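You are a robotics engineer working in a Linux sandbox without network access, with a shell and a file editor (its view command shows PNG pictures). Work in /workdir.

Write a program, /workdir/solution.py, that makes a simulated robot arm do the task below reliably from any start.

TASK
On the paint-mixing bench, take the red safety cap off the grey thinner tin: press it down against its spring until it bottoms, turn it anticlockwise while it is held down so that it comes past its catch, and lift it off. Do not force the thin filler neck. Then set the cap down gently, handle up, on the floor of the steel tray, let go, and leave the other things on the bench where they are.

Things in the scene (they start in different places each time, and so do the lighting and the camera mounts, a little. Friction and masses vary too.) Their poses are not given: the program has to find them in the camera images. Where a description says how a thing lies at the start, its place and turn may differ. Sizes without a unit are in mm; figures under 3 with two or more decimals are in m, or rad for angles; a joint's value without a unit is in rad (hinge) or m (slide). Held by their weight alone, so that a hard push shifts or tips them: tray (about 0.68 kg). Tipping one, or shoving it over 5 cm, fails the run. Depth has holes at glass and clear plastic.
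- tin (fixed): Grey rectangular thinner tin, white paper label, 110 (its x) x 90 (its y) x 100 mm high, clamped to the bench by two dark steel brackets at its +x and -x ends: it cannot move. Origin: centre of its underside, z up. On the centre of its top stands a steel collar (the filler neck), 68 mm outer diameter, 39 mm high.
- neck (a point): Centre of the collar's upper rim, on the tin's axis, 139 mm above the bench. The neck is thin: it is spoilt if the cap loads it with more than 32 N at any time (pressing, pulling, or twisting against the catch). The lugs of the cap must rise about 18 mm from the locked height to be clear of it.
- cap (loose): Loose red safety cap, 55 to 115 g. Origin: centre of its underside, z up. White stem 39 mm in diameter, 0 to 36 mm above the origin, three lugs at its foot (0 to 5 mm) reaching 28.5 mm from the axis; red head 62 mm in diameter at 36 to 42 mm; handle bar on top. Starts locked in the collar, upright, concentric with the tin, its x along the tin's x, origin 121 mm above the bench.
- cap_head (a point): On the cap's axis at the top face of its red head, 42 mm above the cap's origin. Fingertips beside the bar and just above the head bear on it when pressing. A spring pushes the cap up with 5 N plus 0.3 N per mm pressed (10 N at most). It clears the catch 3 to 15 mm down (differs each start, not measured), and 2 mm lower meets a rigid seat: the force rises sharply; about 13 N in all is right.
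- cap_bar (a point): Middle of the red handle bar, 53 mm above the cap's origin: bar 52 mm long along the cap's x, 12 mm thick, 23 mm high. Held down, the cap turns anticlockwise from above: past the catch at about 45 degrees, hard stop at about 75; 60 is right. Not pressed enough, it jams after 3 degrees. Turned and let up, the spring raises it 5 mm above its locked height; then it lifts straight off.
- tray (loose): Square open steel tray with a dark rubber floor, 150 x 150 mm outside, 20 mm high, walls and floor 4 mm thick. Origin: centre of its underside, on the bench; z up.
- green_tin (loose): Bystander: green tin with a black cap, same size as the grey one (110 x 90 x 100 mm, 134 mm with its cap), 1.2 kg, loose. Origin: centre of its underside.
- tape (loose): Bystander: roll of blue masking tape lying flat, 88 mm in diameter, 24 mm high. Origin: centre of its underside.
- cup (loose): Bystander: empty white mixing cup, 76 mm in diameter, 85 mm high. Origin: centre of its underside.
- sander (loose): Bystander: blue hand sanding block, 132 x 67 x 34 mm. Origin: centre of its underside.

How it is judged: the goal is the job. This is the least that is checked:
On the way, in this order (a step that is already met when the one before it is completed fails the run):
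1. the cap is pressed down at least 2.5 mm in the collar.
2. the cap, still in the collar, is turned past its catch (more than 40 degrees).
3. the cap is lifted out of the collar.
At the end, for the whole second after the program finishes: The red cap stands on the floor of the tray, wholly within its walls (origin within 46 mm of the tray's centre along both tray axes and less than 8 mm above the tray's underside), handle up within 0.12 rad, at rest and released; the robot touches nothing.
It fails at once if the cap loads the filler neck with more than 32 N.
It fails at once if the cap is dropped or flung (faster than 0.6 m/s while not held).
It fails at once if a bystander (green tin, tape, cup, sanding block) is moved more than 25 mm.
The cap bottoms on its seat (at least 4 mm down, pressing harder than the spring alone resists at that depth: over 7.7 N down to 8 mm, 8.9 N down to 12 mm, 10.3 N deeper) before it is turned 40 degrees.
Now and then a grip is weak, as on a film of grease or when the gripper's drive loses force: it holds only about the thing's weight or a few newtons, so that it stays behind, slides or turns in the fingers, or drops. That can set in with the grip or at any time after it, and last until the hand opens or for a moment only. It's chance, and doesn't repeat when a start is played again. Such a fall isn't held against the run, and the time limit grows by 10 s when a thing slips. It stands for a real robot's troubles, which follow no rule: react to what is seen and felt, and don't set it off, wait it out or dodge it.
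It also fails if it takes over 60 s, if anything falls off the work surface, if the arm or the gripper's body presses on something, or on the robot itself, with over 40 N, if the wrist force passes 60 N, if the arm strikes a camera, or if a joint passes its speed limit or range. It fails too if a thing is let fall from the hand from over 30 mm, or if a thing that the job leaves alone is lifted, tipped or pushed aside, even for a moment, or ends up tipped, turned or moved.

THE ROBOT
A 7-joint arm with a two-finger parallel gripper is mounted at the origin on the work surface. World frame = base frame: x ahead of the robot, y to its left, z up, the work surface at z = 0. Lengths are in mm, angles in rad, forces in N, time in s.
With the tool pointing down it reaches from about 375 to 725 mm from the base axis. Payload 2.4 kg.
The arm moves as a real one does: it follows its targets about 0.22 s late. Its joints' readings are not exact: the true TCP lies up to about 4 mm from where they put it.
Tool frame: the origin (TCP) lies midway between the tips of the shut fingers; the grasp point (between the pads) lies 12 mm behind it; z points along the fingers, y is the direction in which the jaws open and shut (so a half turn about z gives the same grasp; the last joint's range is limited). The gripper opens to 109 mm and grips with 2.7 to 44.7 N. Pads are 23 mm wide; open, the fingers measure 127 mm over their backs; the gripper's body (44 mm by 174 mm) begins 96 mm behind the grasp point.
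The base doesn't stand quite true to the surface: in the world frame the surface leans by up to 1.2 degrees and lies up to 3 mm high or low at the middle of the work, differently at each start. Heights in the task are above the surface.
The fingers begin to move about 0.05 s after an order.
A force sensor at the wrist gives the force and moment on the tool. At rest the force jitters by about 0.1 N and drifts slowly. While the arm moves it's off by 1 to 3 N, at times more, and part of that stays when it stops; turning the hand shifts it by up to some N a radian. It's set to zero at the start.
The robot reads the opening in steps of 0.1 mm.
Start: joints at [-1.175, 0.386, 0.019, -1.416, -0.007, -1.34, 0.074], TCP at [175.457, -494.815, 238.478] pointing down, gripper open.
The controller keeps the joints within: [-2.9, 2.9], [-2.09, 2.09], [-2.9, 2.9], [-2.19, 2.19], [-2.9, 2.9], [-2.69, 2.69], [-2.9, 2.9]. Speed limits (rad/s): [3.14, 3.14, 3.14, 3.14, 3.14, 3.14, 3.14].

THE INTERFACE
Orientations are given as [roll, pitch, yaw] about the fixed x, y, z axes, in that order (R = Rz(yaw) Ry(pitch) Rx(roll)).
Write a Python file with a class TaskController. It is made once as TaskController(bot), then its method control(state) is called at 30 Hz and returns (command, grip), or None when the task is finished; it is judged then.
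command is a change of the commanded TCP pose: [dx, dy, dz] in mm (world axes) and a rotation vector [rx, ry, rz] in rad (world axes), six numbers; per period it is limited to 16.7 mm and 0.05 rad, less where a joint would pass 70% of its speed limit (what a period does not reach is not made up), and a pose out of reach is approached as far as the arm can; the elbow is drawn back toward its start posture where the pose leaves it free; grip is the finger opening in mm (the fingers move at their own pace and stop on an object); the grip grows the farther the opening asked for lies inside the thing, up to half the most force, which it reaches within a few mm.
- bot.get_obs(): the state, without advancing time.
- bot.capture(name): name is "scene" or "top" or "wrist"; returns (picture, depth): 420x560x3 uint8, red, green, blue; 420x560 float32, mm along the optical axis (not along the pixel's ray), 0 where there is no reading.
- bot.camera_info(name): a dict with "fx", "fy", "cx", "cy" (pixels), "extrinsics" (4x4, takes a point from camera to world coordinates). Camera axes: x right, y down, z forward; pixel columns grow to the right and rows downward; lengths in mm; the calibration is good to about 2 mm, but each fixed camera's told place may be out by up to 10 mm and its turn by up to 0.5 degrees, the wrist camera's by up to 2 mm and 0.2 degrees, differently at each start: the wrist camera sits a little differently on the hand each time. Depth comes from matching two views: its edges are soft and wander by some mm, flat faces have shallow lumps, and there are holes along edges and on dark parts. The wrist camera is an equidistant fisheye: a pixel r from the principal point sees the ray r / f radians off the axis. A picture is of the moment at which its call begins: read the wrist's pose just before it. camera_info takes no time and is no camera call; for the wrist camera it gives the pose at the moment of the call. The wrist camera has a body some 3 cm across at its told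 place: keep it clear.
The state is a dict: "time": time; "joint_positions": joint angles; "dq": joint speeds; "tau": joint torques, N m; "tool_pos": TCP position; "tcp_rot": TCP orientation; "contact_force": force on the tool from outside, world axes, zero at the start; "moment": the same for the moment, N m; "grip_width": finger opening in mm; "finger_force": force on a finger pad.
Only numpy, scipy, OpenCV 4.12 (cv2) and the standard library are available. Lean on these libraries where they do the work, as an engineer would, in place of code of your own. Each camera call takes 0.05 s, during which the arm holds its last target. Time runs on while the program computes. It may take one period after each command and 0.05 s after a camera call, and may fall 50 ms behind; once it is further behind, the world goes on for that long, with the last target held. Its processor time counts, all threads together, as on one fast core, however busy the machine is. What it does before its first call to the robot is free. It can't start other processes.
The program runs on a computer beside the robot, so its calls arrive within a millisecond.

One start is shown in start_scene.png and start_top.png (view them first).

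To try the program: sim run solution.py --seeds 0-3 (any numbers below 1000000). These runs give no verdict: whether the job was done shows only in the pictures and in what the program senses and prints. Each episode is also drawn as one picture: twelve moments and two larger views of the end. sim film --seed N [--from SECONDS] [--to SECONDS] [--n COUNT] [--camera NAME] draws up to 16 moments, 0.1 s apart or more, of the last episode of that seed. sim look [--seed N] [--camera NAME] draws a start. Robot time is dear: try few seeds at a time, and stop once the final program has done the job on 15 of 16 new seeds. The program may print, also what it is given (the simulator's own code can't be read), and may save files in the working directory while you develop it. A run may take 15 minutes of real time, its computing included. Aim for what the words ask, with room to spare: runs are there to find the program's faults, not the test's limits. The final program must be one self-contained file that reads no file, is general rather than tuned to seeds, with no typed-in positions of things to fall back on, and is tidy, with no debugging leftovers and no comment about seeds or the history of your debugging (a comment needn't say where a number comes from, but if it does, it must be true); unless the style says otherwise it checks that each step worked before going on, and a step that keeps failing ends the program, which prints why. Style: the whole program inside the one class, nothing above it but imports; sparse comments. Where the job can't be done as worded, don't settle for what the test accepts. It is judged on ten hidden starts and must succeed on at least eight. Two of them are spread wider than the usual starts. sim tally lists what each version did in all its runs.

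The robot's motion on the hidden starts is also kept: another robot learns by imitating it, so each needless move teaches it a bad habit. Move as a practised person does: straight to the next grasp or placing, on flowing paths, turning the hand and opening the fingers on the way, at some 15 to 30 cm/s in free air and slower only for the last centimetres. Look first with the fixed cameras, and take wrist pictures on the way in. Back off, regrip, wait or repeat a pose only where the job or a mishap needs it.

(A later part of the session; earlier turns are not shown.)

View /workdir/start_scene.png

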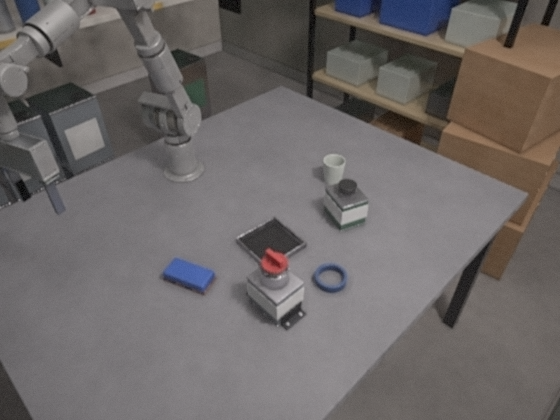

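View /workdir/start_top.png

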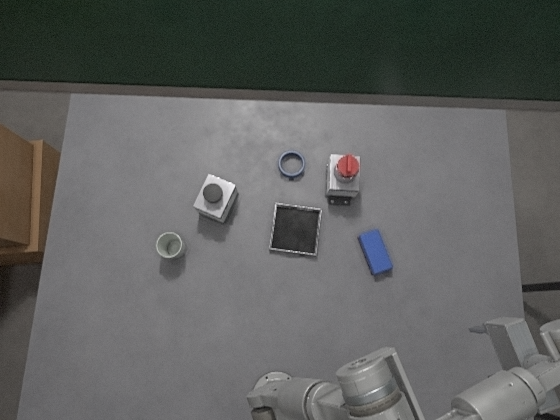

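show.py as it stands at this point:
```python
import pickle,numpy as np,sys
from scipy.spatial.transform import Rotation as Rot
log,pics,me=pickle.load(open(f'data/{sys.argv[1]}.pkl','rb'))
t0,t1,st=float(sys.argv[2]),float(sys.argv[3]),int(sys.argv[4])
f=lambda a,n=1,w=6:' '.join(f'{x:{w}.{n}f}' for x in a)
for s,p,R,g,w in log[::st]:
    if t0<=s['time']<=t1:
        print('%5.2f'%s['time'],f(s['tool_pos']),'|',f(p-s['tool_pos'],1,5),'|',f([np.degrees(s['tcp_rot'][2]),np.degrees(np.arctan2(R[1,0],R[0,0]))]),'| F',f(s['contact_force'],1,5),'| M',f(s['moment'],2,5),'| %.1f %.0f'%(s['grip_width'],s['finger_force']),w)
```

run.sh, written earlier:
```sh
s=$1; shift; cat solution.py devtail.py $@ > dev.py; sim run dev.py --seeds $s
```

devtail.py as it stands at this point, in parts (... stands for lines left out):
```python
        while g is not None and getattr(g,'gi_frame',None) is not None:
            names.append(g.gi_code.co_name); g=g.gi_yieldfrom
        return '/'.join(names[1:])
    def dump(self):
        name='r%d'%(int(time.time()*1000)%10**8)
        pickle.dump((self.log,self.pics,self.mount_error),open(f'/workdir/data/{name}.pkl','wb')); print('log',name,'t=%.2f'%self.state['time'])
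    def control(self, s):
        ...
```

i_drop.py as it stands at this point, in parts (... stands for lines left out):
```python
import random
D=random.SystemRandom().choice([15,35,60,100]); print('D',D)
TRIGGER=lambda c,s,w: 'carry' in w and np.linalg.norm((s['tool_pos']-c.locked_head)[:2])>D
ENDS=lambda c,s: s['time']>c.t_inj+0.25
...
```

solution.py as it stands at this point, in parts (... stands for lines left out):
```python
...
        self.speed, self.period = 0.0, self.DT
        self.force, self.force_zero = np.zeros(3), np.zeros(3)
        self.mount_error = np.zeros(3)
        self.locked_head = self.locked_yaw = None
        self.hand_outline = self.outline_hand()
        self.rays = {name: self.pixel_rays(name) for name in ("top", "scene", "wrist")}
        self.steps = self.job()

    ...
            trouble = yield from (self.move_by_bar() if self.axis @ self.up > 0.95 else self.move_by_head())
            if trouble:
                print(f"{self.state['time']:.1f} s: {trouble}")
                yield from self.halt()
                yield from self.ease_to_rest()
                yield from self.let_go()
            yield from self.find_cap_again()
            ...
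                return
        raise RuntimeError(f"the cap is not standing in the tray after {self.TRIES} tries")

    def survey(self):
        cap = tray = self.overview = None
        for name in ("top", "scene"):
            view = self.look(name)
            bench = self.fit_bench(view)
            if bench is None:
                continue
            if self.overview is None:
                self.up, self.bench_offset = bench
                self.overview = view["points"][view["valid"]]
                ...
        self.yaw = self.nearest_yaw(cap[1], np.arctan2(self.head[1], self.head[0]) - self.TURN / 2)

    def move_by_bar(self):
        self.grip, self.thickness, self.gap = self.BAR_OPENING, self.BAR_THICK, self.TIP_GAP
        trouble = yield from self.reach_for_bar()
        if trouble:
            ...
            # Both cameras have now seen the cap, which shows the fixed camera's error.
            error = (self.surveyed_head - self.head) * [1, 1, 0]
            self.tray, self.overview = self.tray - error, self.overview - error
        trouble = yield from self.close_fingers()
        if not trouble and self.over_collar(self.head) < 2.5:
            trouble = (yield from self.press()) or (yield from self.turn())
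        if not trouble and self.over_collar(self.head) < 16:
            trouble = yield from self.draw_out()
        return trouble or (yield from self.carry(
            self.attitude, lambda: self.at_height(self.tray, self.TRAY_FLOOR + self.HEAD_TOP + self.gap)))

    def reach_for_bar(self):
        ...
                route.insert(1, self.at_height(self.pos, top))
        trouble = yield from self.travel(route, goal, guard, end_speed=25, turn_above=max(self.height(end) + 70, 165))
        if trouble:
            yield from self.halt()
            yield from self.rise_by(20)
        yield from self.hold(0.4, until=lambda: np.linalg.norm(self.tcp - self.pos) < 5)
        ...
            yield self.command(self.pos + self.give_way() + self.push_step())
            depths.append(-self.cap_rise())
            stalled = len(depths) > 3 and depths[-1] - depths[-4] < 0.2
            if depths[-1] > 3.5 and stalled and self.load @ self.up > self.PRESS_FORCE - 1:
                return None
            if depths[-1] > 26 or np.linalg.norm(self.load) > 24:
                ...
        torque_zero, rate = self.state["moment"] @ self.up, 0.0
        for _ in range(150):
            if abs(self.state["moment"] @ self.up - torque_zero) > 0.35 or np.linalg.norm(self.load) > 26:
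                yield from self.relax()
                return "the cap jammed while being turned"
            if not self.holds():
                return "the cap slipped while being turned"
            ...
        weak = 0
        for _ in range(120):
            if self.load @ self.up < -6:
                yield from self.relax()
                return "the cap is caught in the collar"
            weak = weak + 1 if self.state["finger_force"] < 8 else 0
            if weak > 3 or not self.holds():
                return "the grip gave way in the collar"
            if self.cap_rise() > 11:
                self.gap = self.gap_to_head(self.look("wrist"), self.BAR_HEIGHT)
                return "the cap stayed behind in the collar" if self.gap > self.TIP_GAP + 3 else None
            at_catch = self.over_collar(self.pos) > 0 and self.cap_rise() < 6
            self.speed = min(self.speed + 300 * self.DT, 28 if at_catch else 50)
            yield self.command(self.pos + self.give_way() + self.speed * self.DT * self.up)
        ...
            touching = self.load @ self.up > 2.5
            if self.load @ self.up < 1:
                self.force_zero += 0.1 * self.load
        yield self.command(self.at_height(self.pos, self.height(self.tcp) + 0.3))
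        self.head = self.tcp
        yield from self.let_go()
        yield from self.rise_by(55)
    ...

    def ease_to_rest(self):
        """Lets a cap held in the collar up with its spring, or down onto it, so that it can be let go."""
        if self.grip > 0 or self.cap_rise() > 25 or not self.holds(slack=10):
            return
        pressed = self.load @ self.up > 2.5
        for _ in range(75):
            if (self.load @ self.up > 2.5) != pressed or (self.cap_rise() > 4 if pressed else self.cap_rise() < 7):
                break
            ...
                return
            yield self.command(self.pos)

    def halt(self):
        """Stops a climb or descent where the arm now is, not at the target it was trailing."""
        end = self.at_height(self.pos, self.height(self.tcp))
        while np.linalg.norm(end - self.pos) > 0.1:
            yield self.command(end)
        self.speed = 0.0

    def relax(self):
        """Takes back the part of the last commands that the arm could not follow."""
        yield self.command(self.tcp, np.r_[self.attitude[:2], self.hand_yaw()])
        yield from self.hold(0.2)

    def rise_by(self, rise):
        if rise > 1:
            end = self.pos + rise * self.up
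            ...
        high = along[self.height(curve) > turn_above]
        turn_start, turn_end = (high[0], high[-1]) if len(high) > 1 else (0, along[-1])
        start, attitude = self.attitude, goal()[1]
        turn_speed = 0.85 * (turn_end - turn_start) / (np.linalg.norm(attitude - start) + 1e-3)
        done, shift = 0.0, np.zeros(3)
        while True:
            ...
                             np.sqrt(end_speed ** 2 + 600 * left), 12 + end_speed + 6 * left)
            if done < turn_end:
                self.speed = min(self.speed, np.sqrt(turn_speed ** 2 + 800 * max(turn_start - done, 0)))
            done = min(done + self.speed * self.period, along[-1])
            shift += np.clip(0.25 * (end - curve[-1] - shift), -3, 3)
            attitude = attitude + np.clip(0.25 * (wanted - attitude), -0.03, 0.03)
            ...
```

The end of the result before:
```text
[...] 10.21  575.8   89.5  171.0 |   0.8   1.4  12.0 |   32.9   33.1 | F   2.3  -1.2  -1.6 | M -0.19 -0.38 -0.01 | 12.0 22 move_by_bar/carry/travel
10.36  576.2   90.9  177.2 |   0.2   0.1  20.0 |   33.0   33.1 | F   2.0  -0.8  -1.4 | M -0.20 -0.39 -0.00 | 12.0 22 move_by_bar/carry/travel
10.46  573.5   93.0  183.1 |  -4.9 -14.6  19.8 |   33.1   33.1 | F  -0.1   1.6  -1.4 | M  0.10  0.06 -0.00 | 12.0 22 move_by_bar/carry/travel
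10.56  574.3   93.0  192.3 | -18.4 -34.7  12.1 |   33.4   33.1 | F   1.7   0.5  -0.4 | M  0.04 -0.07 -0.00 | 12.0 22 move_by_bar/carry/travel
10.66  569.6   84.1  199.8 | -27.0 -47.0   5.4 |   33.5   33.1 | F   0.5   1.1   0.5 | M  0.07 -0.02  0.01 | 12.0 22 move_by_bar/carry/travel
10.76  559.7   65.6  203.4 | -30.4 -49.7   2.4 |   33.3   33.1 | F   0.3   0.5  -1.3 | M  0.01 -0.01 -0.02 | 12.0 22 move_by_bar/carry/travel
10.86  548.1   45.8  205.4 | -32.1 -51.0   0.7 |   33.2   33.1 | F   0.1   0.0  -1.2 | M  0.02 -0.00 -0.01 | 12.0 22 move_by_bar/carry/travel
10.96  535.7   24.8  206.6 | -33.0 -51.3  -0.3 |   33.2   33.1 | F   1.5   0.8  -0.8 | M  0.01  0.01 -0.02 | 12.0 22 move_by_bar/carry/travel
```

```bash
cd /workdir; python3 - <<'E'
s=open('solution.py').read()
def rep(a,b,n=1):
    global s
    assert s.count(a)==n,(s.count(a),a)
    s=s.replace(a,b)
def between(a,b,new):
    global s
    i=s.index(a);j=s.index(b,i); s=s[:i]+new+s[j:]
between('    def halt(','    def rise_by','''    def halt(self):
        """Takes the target's height and yaw back to where the trailing arm now is."""
        end = self.at_height(self.pos, self.height(self.tcp))
        self.attitude, self.speed = np.r_[self.attitude[:2], self.hand_yaw()], 0.0
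        while np.linalg.norm(end - self.pos) > 0.1:
            yield self.command(end)

''')
rep('''                yield from self.relax()
                return "the cap jammed''','''                return "the cap jammed''')
rep('''                yield from self.relax()
                return "the cap is caught''','''                return "the cap is caught''')
rep('''        yield from self.relax()
''','''        yield from self.halt()
''')
rep('''        if self.grip > 0 or self.cap_rise() > 25 or not self.holds(slack=10):
            return
''','''        if self.grip > 0 or self.cap_rise() > 25 or not self.holds(slack=10):
            return
        yield from self.hold(0.15)
''')
rep('''        yield self.command(self.at_height(self.pos, self.height(self.tcp) + 0.3))
''','''        yield self.command(self.at_height(self.pos, self.height(self.tcp) + 0.3))
''')
rep('''        trouble = yield from self.close_fingers()
        if not trouble and''','''        trouble = yield from self.close_fingers()
        self.gap = max((self.tcp - self.head) @ self.up, 0)
        if not trouble and''')
rep('''self.grip, self.thickness, self.gap = self.BAR_OPENING, self.BAR_THICK, self.TIP_GAP''','''self.grip, self.thickness = self.BAR_OPENING, self.BAR_THICK''')
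rep('''        self.locked_head = self.locked_yaw = None
''','''        self.locked_head = self.locked_yaw = None
        self.thickness, self.gap = self.BAR_THICK, self.TIP_GAP
''')
rep('depths[-1] > 3.5','depths[-1] > 3')
rep('''                self.gap = self.gap_to_head(self.look("wrist"), self.BAR_HEIGHT)
                return "the cap stayed behind in the collar" if self.gap > self.TIP_GAP + 3 else None
''','''                gripped, self.gap = self.gap, self.gap_to_head(self.look("wrist"), self.BAR_HEIGHT)
                return "the cap stayed behind in the collar" if self.gap > gripped + 3.5 else None
''')
rep('''        return trouble or (yield from self.carry(
            self.attitude, lambda''','''        azimuth = np.arctan2(self.tray[1], self.tray[0])
        attitude = self.attitude_for(np.clip(self.attitude[2], azimuth - 2.1, azimuth + 2.1))
        return trouble or (yield from self.carry(
            attitude, lambda''')
rep('(np.linalg.norm(attitude - start) + 1e-3)','(np.linalg.norm((attitude - start) * [1.7, 1.7, 1]) + 1e-3)')
rep('''            done = min(done + self.speed''','''            still_to_turn = np.linalg.norm(wanted - attitude)
            if still_to_turn > 0.1:
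                self.speed = min(self.speed, 0.9 * max(left - 35, 0) / still_to_turn)
            done = min(done + self.speed''')
open('solution.py','w').write(s)

t=open('devtail.py').read()
t=t.replace("    def dump(self):\n","""    def survey(self):
        super().survey(); self.y0=self.yaw
    def dump(self):
        T=np.array([l[0]['time'] for l in self.log]); W=[l[4] for l in self.log]; F=np.array([l[0]['contact_force'] for l in self.log]); ff=np.array([l[0]['finger_force'] for l in self.log])
        m=lambda k:np.array([w.endswith(k) for w in W])
        try: print('cap',self.locked_head.round(),'yaw %.0f top-err %.1f'%(np.degrees(self.locked_yaw),np.degrees(self.y0-self.locked_yaw)),'tray',self.tray[:2].round(),'end off',(self.head-self.tray)[:2].round(1),'h %.1f'%self.height(self.head),'| turn Fz %.1f..%.1f side %.1f'%(F[m('turn'),2].min(),F[m('turn'),2].max(),np.hypot(*F[m('turn'),:2].T).max()),'pull %.1f'%F[m('draw_out'),2].min(),'ffmin %.0f'%ff[m('draw_out')|m('turn')|m('carry/travel')].min(),'gap %.1f'%self.gap,'depth %.1f'%(self.locked_head[2]+1.5-min(l[0]['tool_pos'][2] for l in self.log if l[4].endswith('turn'))),'maxdt %.2f'%np.diff(T[2:]).max())
        except Exception as e: print(e)
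""")
open('devtail.py','w').write(t)
E
cat > i_flip.py <<'E'

_Inj = TaskController
class TaskController(_Inj):
    """dev only: the first righting puts the cap on its back instead"""
    flipped=False
    def ways_to_place(self, picks, spot, swing, pick_again=False):
        if self.flipped: 
            r=list(super().ways_to_place(picks,spot,swing,pick_again)); print('lean %.0f'%np.degrees(np.arccos(self.axis@self.up)),len(picks),len(r),pick_again,spot.round()); return r
        if not pick_again: return []
        self.flipped=True
        spot[2]-=8
        return super().ways_to_place(picks,spot,swing+1.5-2.35)
E
cat > i_drop35.py <<'E'
TRIGGER=lambda c,s,w: 'carry' in w and np.linalg.norm((s['tool_pos']-c.locked_head)[:2])>35
ENDS=lambda c,s: s['time']>c.t_inj+0.25
HIDE=True; LOOSE=16.0
E
sh run.sh 8 inj.py i_drop35.py i_flip.py; sed -i 's/\[15,35,60,100\]/[1,4,15,60,100]/' i_drop.py; sh run.sh 12-15 inj.py i_drop.py
```

```text
seed 8: ran (40.75 s, 1.58 s of it while the program computed)
  peaks (forces smoothed over 0.04 s; joint_speed as a share of its limit): {'wrist_N': 16.86, 'joint_speed': 0.37}
  printed:
    inject at 9.07 [592.49909312 227.42567581 206.18181509]
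    9.5 s: the cap slipped out of the fingers
    lean 138 14 0 False [547. -15.  43.]
    lean 138 14 37 True [435. 175.  31.]
    lean 73 14 53 False [547. -15.  40.]
    Done: the cap stands in the tray.
    cap [599. 265. 160.] yaw 17 top-err -1.4 tray [547. -15.] end off [-0.8  2.3] h 46.1 | turn Fz 12.1..17.2 side 2.4 pull -1.7 ffmin 0 gap 1.8 depth 9.9 maxdt 0.99
    log r19155026 t=39.40
seed 8 drawn, picture: /workdir/pics/film_22_8.png
1 run
seed 12: ran (19.07 s, 0.25 s of it while the program computed)
  peaks (forces smoothed over 0.04 s; joint_speed as a share of its limit): {'wrist_N': 18.64, 'joint_speed': 0.32}
  printed:
    D 100
    inject at 7.52 [527.10608081 -57.07973688 215.3189998 ]
    7.9 s: the cap slipped out of the fingers
    Done: the cap stands in the tray.
    cap [ 520. -162.  167.] yaw -19 top-err -1.0 tray [536.  37.] end off [-3.7 -2.4] h 45.8 | turn Fz 11.9..18.5 side 3.7 pull -2.3 ffmin 0 gap 2.3 depth 7.1 maxdt 0.33
    log r19288862 t=17.72
seed 13: ran (12.72 s, 0.38 s of it while the program computed)
  peaks (forces smoothed over 0.04 s; joint_speed as a share of its limit): {'wrist_N': 18.7, 'joint_speed': 0.34}
  printed:
    D 4
    inject at 7.62 [ 649.23075228 -174.23703896  201.57371427]
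    8.0 s: the cap slipped out of the fingers
    Stopped: the fallen cap lies where the hand cannot right it
    cap [ 654. -175.  161.] yaw -14 top-err -0.1 tray [555. 122.] end off [ 273.1 -242.6] h 30.7 | turn Fz 12.8..19.7 side 2.2 pull -1.5 ffmin 0 gap 0.1 depth 8.0 maxdt 0.08
    log r19258217 t=11.00
seed 14: ran (15.2 s)
  peaks (forces smoothed over 0.04 s; joint_speed as a share of its limit): {'wrist_N': 16.81, 'joint_speed': 0.3}
  printed:
    D 1
    inject at 6.85 [ 587.01856517 -100.99300208  181.79580706]
    7.2 s: the cap slipped out of the fingers
    Done: the cap stands in the tray.
    cap [ 588. -101.  164.] yaw 21 top-err -2.3 tray [568.  72.] end off [-0.7  0. ] h 45.8 | turn Fz 11.9..16.6 side 3.2 pull -2.4 ffmin 0 gap 1.9 depth 4.9 maxdt 0.08
    log r19259711 t=13.85
seed 15: ran (19.62 s, 0.12 s of it while the program computed)
  peaks (forces smoothed over 0.04 s; joint_speed as a share of its limit): {'wrist_N': 17.79, 'joint_speed': 0.3}
  printed:
    D 4
    7.8 s: the grip gave way in the collar
    inject at 10.66 [547.62027272 135.96533883 179.1011234 ]
    11.1 s: the cap slipped out of the fingers
    13.4 s: the grip gave way in the collar
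    Done: the cap stands in the tray.
    cap [551. 140. 162.] yaw -27 top-err 2.3 tray [433. -14.] end off [-0.7 -1. ] h 46.1 | turn Fz -1.2..18.7 side 3.8 pull -1.3 ffmin 0 gap 2.7 depth 14.1 maxdt 0.08
    log r19322860 t=18.27
seed 12 drawn, picture: /workdir/pics/film_26_12.png
seed 13 drawn, picture: /workdir/pics/film_26_13.png
seed 14 drawn, picture: /workdir/pics/film_26_14.png
seed 15 drawn, picture: /workdir/pics/film_26_15.png
4 run
```

View /workdir/pics/film_22_8.png

View /workdir/pics/film_26_13.png

```bash
cd /workdir; python3 show.py r19322860 3.7 16 3
```

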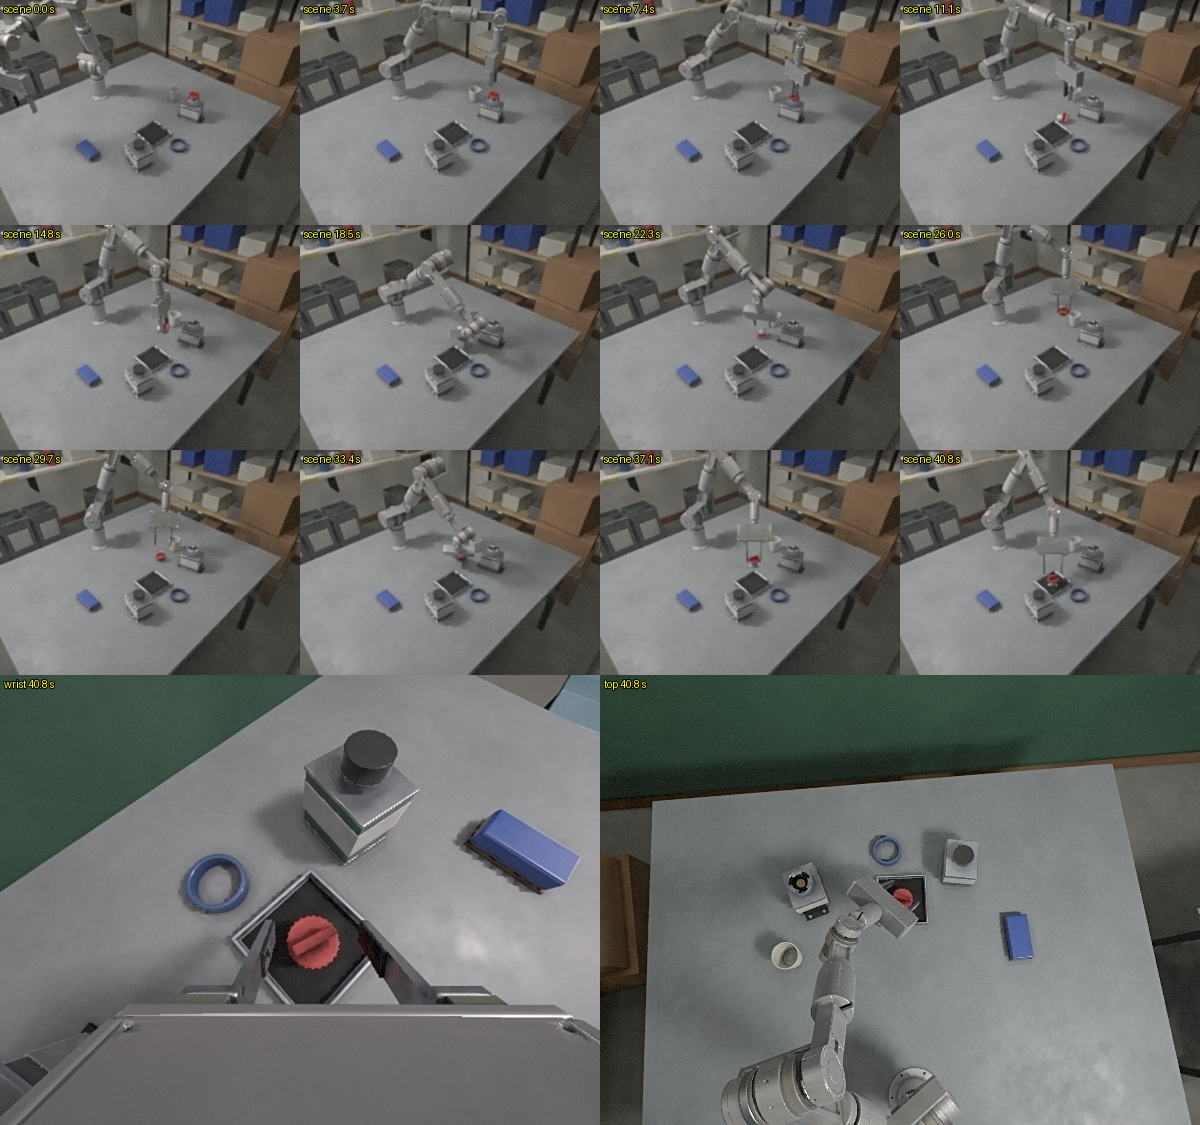

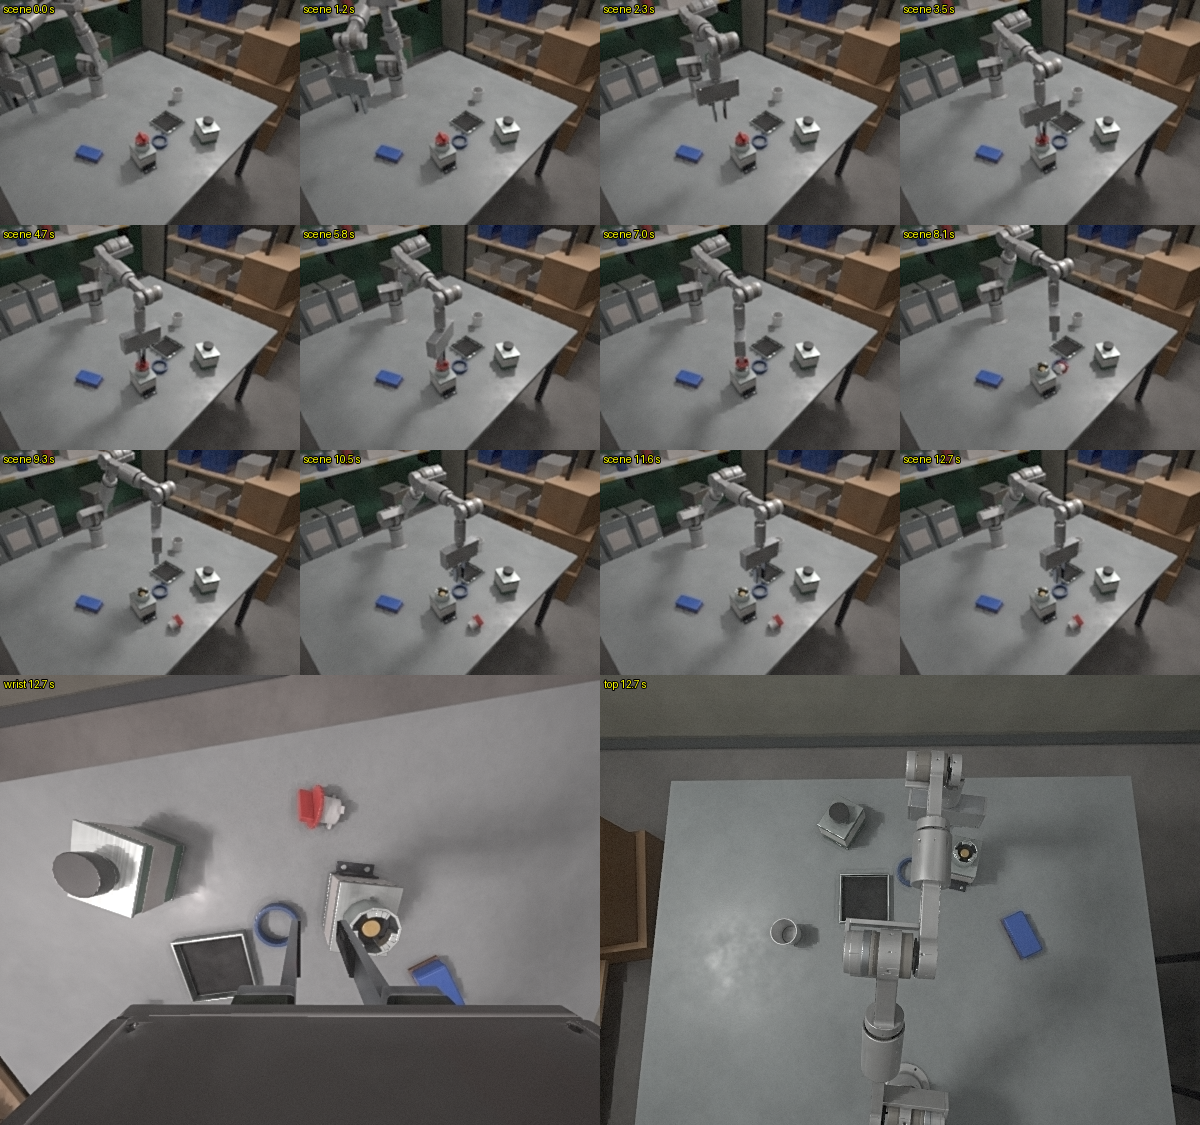

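```text
 3.73  551.7  140.3  185.5 |  -0.5  -0.4 -21.6 |  -26.5  -26.6 | F  -1.9   0.9   0.8 | M -0.00 -0.03  0.01 | 36.0 0 move_by_bar/reach_for_bar/reach/travel
 3.83  551.3  139.0  175.6 |  -0.1   0.9 -11.8 |  -26.8  -26.6 | F  -1.2   0.1  -0.5 | M -0.04 -0.04  0.01 | 36.0 0 move_by_bar/reach_for_bar/reach/hold
 3.92  550.6  139.5  169.2 |   0.7   0.4  -5.5 |  -26.9  -26.6 | F  -0.5   0.1   0.3 | M -0.01 -0.01  0.00 | 36.0 0 move_by_bar/reach_for_bar/reach/hold
 4.03  550.7  140.4  166.2 |   0.6  -0.5  -2.5 |  -26.8  -26.6 | F  -0.5   0.2   0.2 | M  0.00 -0.02 -0.01 | 35.5 0 move_by_bar/close_fingers
 4.12  550.8  141.2  164.9 |   0.4  -1.3  -1.2 |  -26.8  -26.6 | F  -0.4  -0.1   0.4 | M -0.02 -0.01  0.00 | 24.7 0 move_by_bar/close_fingers
 4.22  550.3  140.1  164.2 |   0.9  -0.1  -0.4 |  -26.9  -26.6 | F  -1.8   0.3   4.1 | M  0.16  0.19  0.02 | 12.0 22 move_by_bar/close_fingers
 4.33  550.4  139.9  164.0 |   0.8   0.1  -2.6 |  -26.8  -26.6 | F  -1.0  -0.9   4.5 | M -0.12  0.06  0.01 | 12.0 22 move_by_bar/press
 4.42  550.4  139.8  163.2 |   0.8   0.1  -2.9 |  -26.8  -26.6 | F  -1.3  -0.8   5.1 | M -0.04  0.18  0.01 | 12.0 22 move_by_bar/press
 4.53  550.4  139.8  162.0 |   0.7   0.1  -2.9 |  -26.8  -26.6 | F  -1.8  -0.8   5.3 | M -0.11  0.28  0.03 | 12.0 22 move_by_bar/press
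 4.62  550.5  139.9  160.9 |   0.6   0.1  -2.9 |  -26.8  -26.6 | F  -1.9  -0.8   5.8 | M -0.13  0.37  0.02 | 12.0 22 move_by_bar/press
 4.72  550.5  139.9  159.9 |   0.5   0.1  -3.1 |  -26.8  -26.6 | F  -2.1  -0.7   5.9 | M -0.16  0.47  0.04 | 12.0 22 move_by_bar/press
 4.83  550.6  139.9  159.0 |   0.4   0.1  -3.4 |  -26.8  -26.6 | F  -2.7  -0.6   6.1 | M -0.20  0.61  0.05 | 12.0 22 move_by_bar/press
 4.92  550.6  139.9  158.1 |   0.2   0.1  -3.6 |  -26.8  -26.6 | F  -2.8  -0.9   6.4 | M -0.22  0.73  0.06 | 12.0 22 move_by_bar/press
 5.03  550.7  140.0  157.3 |  -0.1  -0.0  -3.8 |  -26.8  -26.6 | F  -3.5  -1.0   7.5 | M -0.23  0.83  0.05 | 12.0 22 move_by_bar/press
 5.12  550.6  140.0  156.3 |  -0.3  -0.1  -3.6 |  -26.8  -26.6 | F  -3.6  -1.2   7.8 | M -0.25  0.82  0.05 | 12.0 22 move_by_bar/press
 5.22  550.6  140.0  155.4 |  -0.5  -0.1  -3.7 |  -26.8  -26.6 | F  -3.4  -1.4   7.7 | M -0.25  0.78  0.04 | 12.0 22 move_by_bar/press
 5.33  550.6  140.0  154.5 |  -0.6  -0.2  -3.7 |  -26.8  -26.6 | F  -3.4  -1.2   8.0 | M -0.23  0.76  0.04 | 12.0 22 move_by_bar/press
 5.42  550.6  140.0  153.7 |  -0.8  -0.2  -3.7 |  -26.8  -26.6 | F  -3.3  -1.3   8.3 | M -0.21  0.71  0.04 | 12.0 22 move_by_bar/press
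 5.53  550.6  140.0  152.9 |  -1.0  -0.3  -3.8 |  -26.8  -26.6 | F  -3.2  -1.0   8.3 | M -0.21  0.68  0.04 | 12.0 22 move_by_bar/press
 5.62  550.5  140.0  152.2 |  -1.1  -0.3  -3.9 |  -26.8  -26.6 | F  -3.1  -0.7   8.1 | M -0.18  0.66  0.04 | 12.0 22 move_by_bar/press
 5.72  550.5  140.0  151.4 |  -1.3  -0.3  -3.9 |  -26.8  -26.6 | F  -2.9  -0.8   8.5 | M -0.18  0.61  0.05 | 12.0 22 move_by_bar/press
 5.83  550.5  140.0  150.7 |  -1.4  -0.4  -3.9 |  -26.8  -26.6 | F  -3.2  -1.2   8.7 | M -0.16  0.57  0.03 | 12.0 22 move_by_bar/press
 5.92  550.5  140.0  149.9 |  -1.5  -0.4  -3.9 |  -26.8  -26.6 | F  -2.6  -1.5   8.9 | M -0.16  0.56  0.02 | 12.0 22 move_by_bar/press
 6.03  550.5  140.0  149.8 |  -1.7  -0.4  -3.6 |  -26.8  -26.4 | F  -3.3  -1.0  12.9 | M -0.12  0.76  0.03 | 12.0 22 move_by_bar/turn
 6.12  550.5  139.9  149.8 |  -1.9  -0.4  -3.4 |  -26.8  -24.7 | F  -3.5  -1.2  14.0 | M -0.11  0.82  0.03 | 12.0 22 move_by_bar/turn
 6.22  550.6  140.0  149.8 |  -2.2  -0.5  -3.2 |  -26.4  -22.1 | F  -2.9  -0.7  15.1 | M -0.10  0.75  0.03 | 12.0 22 move_by_bar/turn
 6.33  550.8  140.0  149.8 |  -2.6  -0.6  -2.7 |  -25.3  -19.5 | F  -2.7  -0.3  16.7 | M -0.08  0.66 -0.02 | 12.0 22 move_by_bar/turn
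 6.42  551.3  140.3  149.8 |  -3.1  -0.9  -2.1 |  -23.3  -17.0 | F  -1.7  -1.1  18.7 | M -0.06  0.54 -0.01 | 12.0 22 move_by_bar/turn
 6.53  551.3  140.3  149.8 |  -3.2  -0.9  -1.8 |  -21.0  -13.2 | F  -1.7  -0.8  17.2 | M -0.09  0.54 -0.10 | 12.0 22 move_by_bar/turn
 6.62  551.0  140.1  149.8 |  -3.0  -0.7  -1.6 |  -18.4   -7.9 | F  -2.1  -0.8  16.4 | M -0.10  0.53 -0.08 | 12.0 22 move_by_bar/turn
 6.72  550.7  139.9  149.8 |  -2.8  -0.6  -1.4 |  -14.8   -2.2 | F  -2.5  -1.1  16.0 | M -0.12  0.59 -0.08 | 12.0 22 move_by_bar/turn
 6.83  550.4  139.8  149.8 |  -2.6  -0.5  -1.4 |  -10.1    3.6 | F  -2.4  -0.0  15.0 | M -0.11  0.62 -0.05 | 12.0 22 move_by_bar/turn
 6.92  550.1  139.8  149.8 |  -2.5  -0.5  -1.3 |   -4.9    9.3 | F  -1.9  -0.4  13.8 | M -0.08  0.52 -0.04 | 12.0 22 move_by_bar/turn
 7.03  550.1  140.1  149.8 |  -2.6  -0.8  -1.3 |    0.7   15.0 | F  -2.5  -0.4  14.2 | M -0.07  0.34 -0.02 | 12.0 22 move_by_bar/turn
 7.12  550.1  140.0  149.9 |  -2.7  -0.7  -1.4 |    6.3   20.7 | F  -0.9  -0.1  13.2 | M -0.09  0.32 -0.03 | 12.0 22 move_by_bar/turn
 7.22  549.9  139.6  149.8 |  -2.5  -0.3  -1.4 |   11.9   26.4 | F  -0.7  -0.7  13.8 | M -0.08  0.36 -0.05 | 12.0 22 move_by_bar/turn
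 7.33  549.8  139.0  149.8 |  -2.4   0.3  -1.2 |   17.6   30.7 | F  -1.7  -1.0  13.7 | M -0.05  0.45 -0.03 | 12.0 22 move_by_bar/turn
 7.42  549.8  138.5  149.8 |  -2.4   0.8  -1.2 |   22.9   33.1 | F  -1.3  -0.6  13.1 | M -0.10  0.43 -0.01 | 12.0 22 move_by_bar/turn
 7.53  549.8  138.3  149.8 |  -2.5   1.0  -1.2 |   27.2   33.4 | F  -1.6  -0.4  13.7 | M -0.10  0.39 -0.02 | 12.0 22 move_by_bar/turn
 7.62  550.0  138.5  149.3 |  -2.7   0.8  -1.9 |   30.1   33.4 | F  -0.4  -1.0   6.8 | M -0.04 -0.03  0.01 | 12.0 9 move_by_bar/draw_out
 7.72  549.9  138.5  149.3 |  -2.6   0.7   1.2 |   31.6   33.4 | F  -0.7  -0.5   7.9 | M -0.02  0.04  0.00 | 12.0 5 move_by_bar/draw_out
 7.83  549.9  138.5  149.2 |  -2.5   0.7   0.1 |   32.2   31.9 | F  -0.3  -0.5   8.0 | M -0.03 -0.03  0.00 | 12.0 4 ease_to_rest/hold
 7.92  549.8  138.5  149.3 |  -2.5   0.7   0.4 |   32.1   31.9 | F  -0.0  -0.5   8.1 | M -0.03 -0.03  0.00 | 12.0 4 ease_to_rest
 8.03  549.8  138.5  149.8 |  -2.5   0.7   1.2 |   31.9   31.9 | F  -0.5  -0.1   7.8 | M -0.06 -0.03  0.04 | 12.1 4 ease_to_rest
 8.12  549.8  138.4  150.5 |  -2.4   0.7   1.9 |   31.7   31.9 | F  -0.6  -0.2   7.4 | M -0.07 -0.04  0.02 | 12.1 4 ease_to_rest
 8.22  549.7  138.5  151.4 |  -2.4   0.7   2.4 |   31.6   31.9 | F  -0.1  -0.6   7.5 | M -0.08 -0.05  0.03 | 12.0 27 ease_to_rest
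 8.32  549.7  138.5  152.4 |  -2.4   0.7   2.9 |   31.5   31.9 | F  -0.5  -0.3   6.9 | M -0.10 -0.03  0.02 | 12.0 27 ease_to_rest
 8.43  549.7  138.4  153.5 |  -2.4   0.7   3.2 |   31.5   31.9 | F  -0.4  -0.8   6.5 | M -0.11 -0.06  0.02 | 12.0 27 ease_to_rest
 8.53  549.8  138.4  154.5 |  -2.4   0.6   3.6 |   31.5   31.9 | F  -0.2  -1.1   6.2 | M -0.10 -0.07  0.01 | 12.0 27 ease_to_rest
 8.62  549.8  138.4  155.6 |  -2.4   0.6   3.9 |   31.5   31.9 | F  -0.1  -0.2   6.1 | M -0.11 -0.10  0.02 | 12.0 27 ease_to_rest
 8.72  549.8  138.4  156.6 |  -2.4   0.6   4.2 |   31.6   31.9 | F   0.1  -0.5   5.6 | M -0.14 -0.09  0.02 | 12.0 27 ease_to_rest
 8.82  549.8  138.4  157.7 |  -2.4   0.6   4.6 |   31.6   31.9 | F  -0.1  -0.5   5.2 | M -0.12 -0.11  0.01 | 12.0 27 ease_to_rest
 8.93  549.8  138.4  158.8 |  -2.4   0.6   4.9 |   31.5   31.9 | F   0.4  -0.6   4.8 | M -0.08 -0.26  0.01 | 12.0 27 ease_to_rest
 9.03  549.1  138.4  160.1 |  -1.7   0.5   5.0 |   31.5   31.9 | F   0.9  -0.4   4.5 | M -0.06 -0.30  0.00 | 12.0 27 ease_to_rest
 9.12  548.7  138.5  161.9 |  -1.4   0.4   4.6 |   31.5   31.9 | F   1.5  -0.2   3.7 | M -0.03 -0.45 -0.00 | 12.0 26 ease_to_rest
 9.22  548.6  138.3  163.7 |  -1.2   0.6   4.2 |   31.6   31.9 | F   1.4  -0.3   3.1 | M -0.02 -0.53 -0.00 | 12.0 26 ease_to_rest
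 9.32  548.4  137.9  165.3 |  -1.0   1.0   0.0 |   31.5   31.6 | F   2.1  -0.7   2.1 | M -0.09 -0.61 -0.00 | 12.0 26 ease_to_rest/halt
 9.43  547.4  136.6  166.0 |  -0.1   2.3  -0.7 |   31.3   31.6 | F  -0.1  -0.3   1.9 | M -0.13 -0.26  0.01 | 12.5 1 let_go/hold
 9.53  545.3  139.2  166.0 |   2.1  -0.3  -0.7 |   31.2   31.6 | F  -0.8   0.4   1.8 | M  0.07  0.01  0.01 | 23.1 0 let_go/hold
 9.68  545.1  141.6  166.1 |   2.6  -5.3   2.5 |   31.5   30.6 | F  -0.8  -0.2   0.6 | M  0.07  0.02  0.03 | 35.2 1 move_by_bar/reach_for_bar/reach/travel
 9.78  546.0  139.6  166.7 |   1.6  -3.4   1.9 |   31.2   30.6 | F  -0.5  -0.9  -0.1 | M -0.00 -0.03  0.02 | 35.9 0 move_by_bar/close_fingers
 9.88  546.8  137.8  168.0 |   0.8  -1.6   0.6 |   30.8   30.6 | F  -0.3  -0.1   0.2 | M -0.02 -0.02  0.01 | 32.8 0 move_by_bar/close_fingers
 9.97  547.3  136.9  168.8 |   0.4  -0.7  -0.2 |   30.5   30.6 | F  -0.2   0.2   0.6 | M  0.01 -0.02  0.00 | 20.0 0 move_by_bar/close_fingers
10.07  547.4  136.5  168.8 |   0.3  -0.3   0.2 |   30.4   30.6 | F  -0.5   0.1   1.2 | M  0.04 -0.03  0.02 | 12.0 22 move_by_bar/draw_out
10.18  547.5  136.5  168.8 |   0.2  -0.3   2.7 |   30.4   30.6 | F  -0.7   0.2   0.4 | M  0.04 -0.00  0.03 | 12.0 22 move_by_bar/draw_out
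10.28  547.4  136.1  169.3 |   0.3  -0.0   5.0 |   30.4   30.6 | F  -0.8  -0.1  -0.2 | M -0.01 -0.02  0.02 | 12.0 22 move_by_bar/draw_out
10.38  547.5  136.1  170.6 |   0.2  -0.0   7.5 |   30.3   30.6 | F  -0.6   0.1  -0.5 | M  0.00 -0.01  0.02 | 12.0 22 move_by_bar/draw_out
10.47  547.5  136.1  172.2 |   0.3  -0.1  10.9 |   30.3   30.6 | F  -0.4   0.0  -0.2 | M -0.01 -0.01  0.00 | 12.0 22 move_by_bar/draw_out
10.57  547.4  136.0  175.1 |   0.3  -0.1  13.6 |   30.3   30.6 | F  -0.5   0.1  -0.2 | M -0.01 -0.01  0.01 | 12.0 22 move_by_bar/carry/travel
10.72  547.7  136.0  182.2 |   0.1  -0.3  20.8 |   30.3   30.6 | F  -0.2   0.0  -0.0 | M -0.01 -0.03  0.02 | 12.0 22 move_by_bar/carry/travel
10.82  547.7  135.8  189.1 |  -9.6 -13.2  18.7 |   30.3   30.6 | F  -0.2  -0.1   0.2 | M -0.01 -0.01  0.01 | 12.0 22 move_by_bar/carry/travel
10.93  546.7  134.6  198.0 | -22.9 -31.1  10.9 |   30.5   30.6 | F   0.1   0.2  -0.9 | M  0.05  0.01  0.01 | 16.0 0 move_by_bar/carry/travel
11.03  540.5  125.4  205.0 | -31.7 -41.9   4.1 |   30.5   30.6 | F  -0.4   1.9  -0.4 | M  0.05 -0.05  0.02 | 12.7 0 move_by_bar/carry/travel
11.12  529.0  109.3  208.2 | -20.2 -25.7  -2.4 |   30.5   30.5 | F  -1.5   1.0  -0.1 | M  0.01 -0.01  0.02 | 2.5 0 let_go/hold
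11.22  518.4   93.9  208.8 |  -9.6 -10.4  -3.0 |   30.2   30.5 | F  -0.9   0.5   1.4 | M -0.02 -0.00  0.02 | 8.7 0 let_go/hold
11.32  513.5   84.1  207.9 |  -4.7  -0.5  -2.1 |   29.8   30.5 | F  -0.7  -0.9   0.5 | M -0.06 -0.00 -0.01 | 22.4 0 let_go/hold
11.47  510.2   86.1  206.4 |  -1.4  -2.6   5.3 |   30.3   30.5 | F   0.3  -0.9   0.3 | M -0.04 -0.03  0.01 | 35.2 0 move_by_bar/reach_for_bar/reach/travel
11.57  509.5   86.2  206.9 |  -0.3  -2.6  16.0 |   30.5   30.5 | F  -0.2   0.4   1.2 | M  0.04 -0.02  0.01 | 35.9 0 move_by_bar/reach_for_bar/reach/travel
11.68  507.6   84.5  210.6 |   2.7   0.3  29.3 |   30.4   30.5 | F  -0.8  -1.0  -0.1 | M -0.02 -0.02  0.01 | 36.0 0 move_by_bar/reach_for_bar/reach/travel
11.78  507.9   85.0  220.6 |   7.8   6.5  40.4 |   30.4   30.7 | F  -0.5  -0.1   0.0 | M  0.00 -0.01  0.01 | 36.0 0 move_by_bar/reach_for_bar/reach/travel
11.88  510.0   85.2  235.6 |  22.2  27.7  27.7 |   30.3   31.3 | F  -0.3  -1.4  -0.2 | M -0.04  0.01  0.02 | 36.0 0 move_by_bar/reach_for_bar/reach/travel
11.97  517.7   89.0  251.7 |  28.6  42.3   5.5 |   30.0   31.7 | F  -1.9  -1.2   2.0 | M -0.07 -0.03  0.00 | 36.0 0 move_by_bar/reach_for_bar/reach/travel
12.07  529.5  102.0  259.5 |  20.0  33.9 -23.7 |   30.1   31.9 | F  -1.6  -0.7   1.7 | M -0.07 -0.02  0.01 | 36.0 0 move_by_bar/reach_for_bar/reach/travel
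12.18  539.6  122.2  254.9 |   9.8  14.2 -38.3 |   31.1   31.9 | F  -1.4   1.2   1.4 | M  0.23  0.04  0.02 | 36.0 0 move_by_bar/reach_for_bar/reach/travel
12.28  546.2  129.9  241.7 |   3.2   6.7 -41.2 |   31.4   31.9 | F  -0.6   0.1   0.8 | M -0.01 -0.01  0.01 | 36.0 0 move_by_bar/reach_for_bar/reach/travel
12.38  549.1  134.8  225.6 |   0.3   2.0 -38.1 |   31.5   31.9 | F   0.0  -0.9   0.1 | M  0.03 -0.03  0.02 | 36.0 0 move_by_bar/reach_for_bar/reach/travel
12.47  550.3  136.6  210.0 |  -0.9   0.4 -32.4 |   31.5   31.9 | F   0.1  -0.2   0.5 | M -0.00 -0.02  0.01 | 36.0 0 move_by_bar/reach_for_bar/reach/travel
12.57  550.7  137.1  196.4 |  -1.4   0.0 -25.5 |   31.5   31.9 | F  -1.1   0.2   1.2 | M  0.02 -0.02  0.02 | 36.0 0 move_by_bar/reach_for_bar/reach/travel
12.68  550.5  137.2  185.3 |  -1.2  -0.1 -16.6 |   31.5   31.9 | F  -0.0   0.7  -0.6 | M  0.01 -0.02  0.00 | 36.0 0 move_by_bar/reach_for_bar/reach/hold
12.78  549.8  137.2  176.9 |  -0.5  -0.0  -8.3 |   31.5   31.9 | F  -0.1   0.7  -0.3 | M  0.00 -0.01  0.01 | 36.0 0 move_by_bar/reach_for_bar/reach/hold
12.88  549.1  137.0  172.4 |   0.2   0.2  -3.8 |   31.5   31.9 | F  -0.3  -0.2  -0.1 | M -0.00 -0.02  0.01 | 36.0 0 move_by_bar/close_fingers
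12.97  549.1  136.9  170.4 |   0.3   0.2  -1.8 |   31.5   31.9 | F  -0.4  -0.3   0.2 | M  0.01 -0.02  0.01 | 29.0 0 move_by_bar/close_fingers
13.07  549.2  137.0  169.5 |   0.1   0.1  -0.9 |   31.6   31.9 | F  -0.2  -0.0   0.5 | M -0.00 -0.01 -0.00 | 15.3 0 move_by_bar/close_fingers
13.18  549.3  137.0  169.4 |   0.1   0.1   0.3 |   31.6   31.9 | F  -0.7  -0.1   2.5 | M  0.02  0.09  0.02 | 12.0 22 move_by_bar/draw_out
13.28  549.3  137.0  169.4 |   0.1   0.0   3.1 |   31.6   31.9 | F  -0.8  -0.3   2.7 | M  0.02  0.09  0.00 | 12.0 22 move_by_bar/draw_out
13.38  549.2  137.1  169.3 |   0.1  -0.1   5.9 |   31.6   31.9 | F  -0.4  -0.3   0.4 | M -0.01 -0.03 -0.00 | 12.0 2 move_by_bar/draw_out
13.47  549.0  136.9  170.1 |   0.4   0.2  -0.5 |   31.6   31.6 | F  -0.4  -0.3   0.0 | M -0.03 -0.03  0.02 | 12.0 1 ease_to_rest/hold
13.57  549.0  136.9  170.8 |   0.4   0.2  -1.2 |   31.5   31.6 | F  -0.7  -0.1   0.1 | M -0.03 -0.03  0.01 | 12.0 1 ease_to_rest/hold
13.68  549.0  136.9  170.8 |   0.4   0.1  -0.0 |   31.4   31.5 | F  -0.6  -0.1   0.1 | M -0.01 -0.02  0.02 | 12.0 1 let_go/hold
13.78  549.1  137.0  170.9 |   0.3   0.1  -0.1 |   31.3   31.5 | F  -0.6  -0.2   0.1 | M  0.00 -0.02  0.02 | 19.0 0 let_go/hold
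13.93  549.1  137.0  170.9 |  -0.0  -0.2  -2.2 |   31.2   31.6 | F  -0.7  -0.1   0.1 | M -0.01 -0.02  0.01 | 34.6 0 move_by_bar/reach_for_bar/reach/travel
14.03  549.2  137.0  170.9 |  -0.1  -0.2  -2.3 |   31.2   31.6 | F  -0.6  -0.1   0.0 | M -0.03 -0.01  0.00 | 35.2 0 move_by_bar/close_fingers
14.12  549.7  137.1  170.6 |  -0.6  -0.3  -2.0 |   31.3   31.6 | F  -0.6  -0.1  -0.2 | M -0.01 -0.02  0.01 | 24.7 0 move_by_bar/close_fingers
14.22  549.9  137.2  170.0 |  -0.8  -0.3  -1.4 |   31.3   31.6 | F  -1.0  -0.3   2.0 | M  0.03 -0.03  0.02 | 11.8 22 move_by_bar/close_fingers
14.32  549.9  137.2  170.0 |  -0.8  -0.3   0.6 |   31.3   31.6 | F  -0.6  -0.2   2.8 | M  0.05 -0.02  0.02 | 11.8 22 move_by_bar/draw_out
14.43  549.9  137.1  169.9 |  -0.8  -0.3   3.5 |   31.3   31.6 | F  -0.6  -0.1   2.8 | M  0.04 -0.01  0.02 | 11.8 22 move_by_bar/draw_out
14.53  549.8  137.1  170.0 |  -0.7  -0.4   6.2 |   31.3   31.6 | F  -0.1   0.2   2.8 | M  0.09 -0.19  0.01 | 11.8 22 move_by_bar/draw_out
14.62  548.5  136.4  170.5 |   0.6   0.3   8.5 |   31.3   31.6 | F   0.3  -0.0  -1.3 | M -0.08 -0.22  0.01 | 11.8 22 move_by_bar/draw_out
14.72  548.5  136.2  172.3 |   0.7   0.4  11.2 |   31.3   31.6 | F   0.3  -1.0  -0.7 | M -0.07 -0.20  0.01 | 11.8 22 move_by_bar/draw_out
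14.82  548.6  136.3  175.8 |   0.6   0.2  12.7 |   31.4   31.6 | F   0.1  -0.4  -0.0 | M -0.05 -0.13  0.00 | 11.8 22 move_by_bar/draw_out
14.97  548.8  136.6  183.0 |   0.4  -0.3  17.4 |   31.4   31.6 | F   0.1  -0.6  -0.4 | M  0.02 -0.02  0.00 | 11.8 22 move_by_bar/carry/travel
15.07  548.7  136.4  188.5 |  -6.4  -9.5  19.0 |   31.4   31.6 | F   0.8  -1.0  -0.7 | M -0.00 -0.00  0.00 | 11.8 22 move_by_bar/carry/travel
15.18  547.8  135.8  196.7 | -18.9 -26.6  12.0 |   31.5   31.6 | F   0.4   1.2  -0.3 | M  0.08 -0.07  0.02 | 11.8 22 move_by_bar/carry/travel
15.28  543.3  129.2  204.2 | -29.5 -40.0   5.0 |   31.6   31.6 | F  -0.1   1.0   0.4 | M  0.07 -0.07  0.01 | 11.8 22 move_by_bar/carry/travel
15.38  532.6  114.2  207.7 | -33.8 -44.9   1.4 |   31.6   31.6 | F  -0.9   0.4   0.2 | M  0.03 -0.03  0.01 | 11.8 22 move_by_bar/carry/travel
15.47  519.9   96.4  209.6 | -36.2 -47.0  -1.1 |   31.6   31.6 | F  -0.3  -0.6   1.2 | M  0.03 -0.03  0.01 | 11.8 22 move_by_bar/carry/travel
15.57  505.9   77.2  210.4 | -37.2 -47.6  -5.3 |   31.6   31.6 | F  -0.9  -0.4  -0.0 | M  0.02 -0.01  0.01 | 11.8 22 move_by_bar/carry/travel
15.68  491.4   57.5  209.8 | -36.9 -46.6 -13.0 |   31.6   31.6 | F  -1.7  -0.2  -1.8 | M -0.01 -0.01  0.02 | 11.8 22 move_by_bar/carry/travel
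15.78  476.5   37.8  206.7 | -34.0 -42.4 -25.1 |   31.5   31.6 | F  -1.5   1.0  -0.4 | M -0.02 -0.01  0.02 | 11.8 22 move_by_bar/carry/travel
15.88  461.7   19.1  199.2 | -26.4 -32.8 -39.6 |   31.5   31.6 | F  -0.1   1.2   0.6 | M -0.02 -0.00  0.01 | 11.8 22 move_by_bar/carry/travel
15.97  450.1    3.4  185.9 | -16.7 -19.2 -50.6 |   31.5   31.6 | F  -0.7  -2.4   0.8 | M -0.03  0.02 -0.00 | 11.8 22 move_by_bar/carry/travel
```

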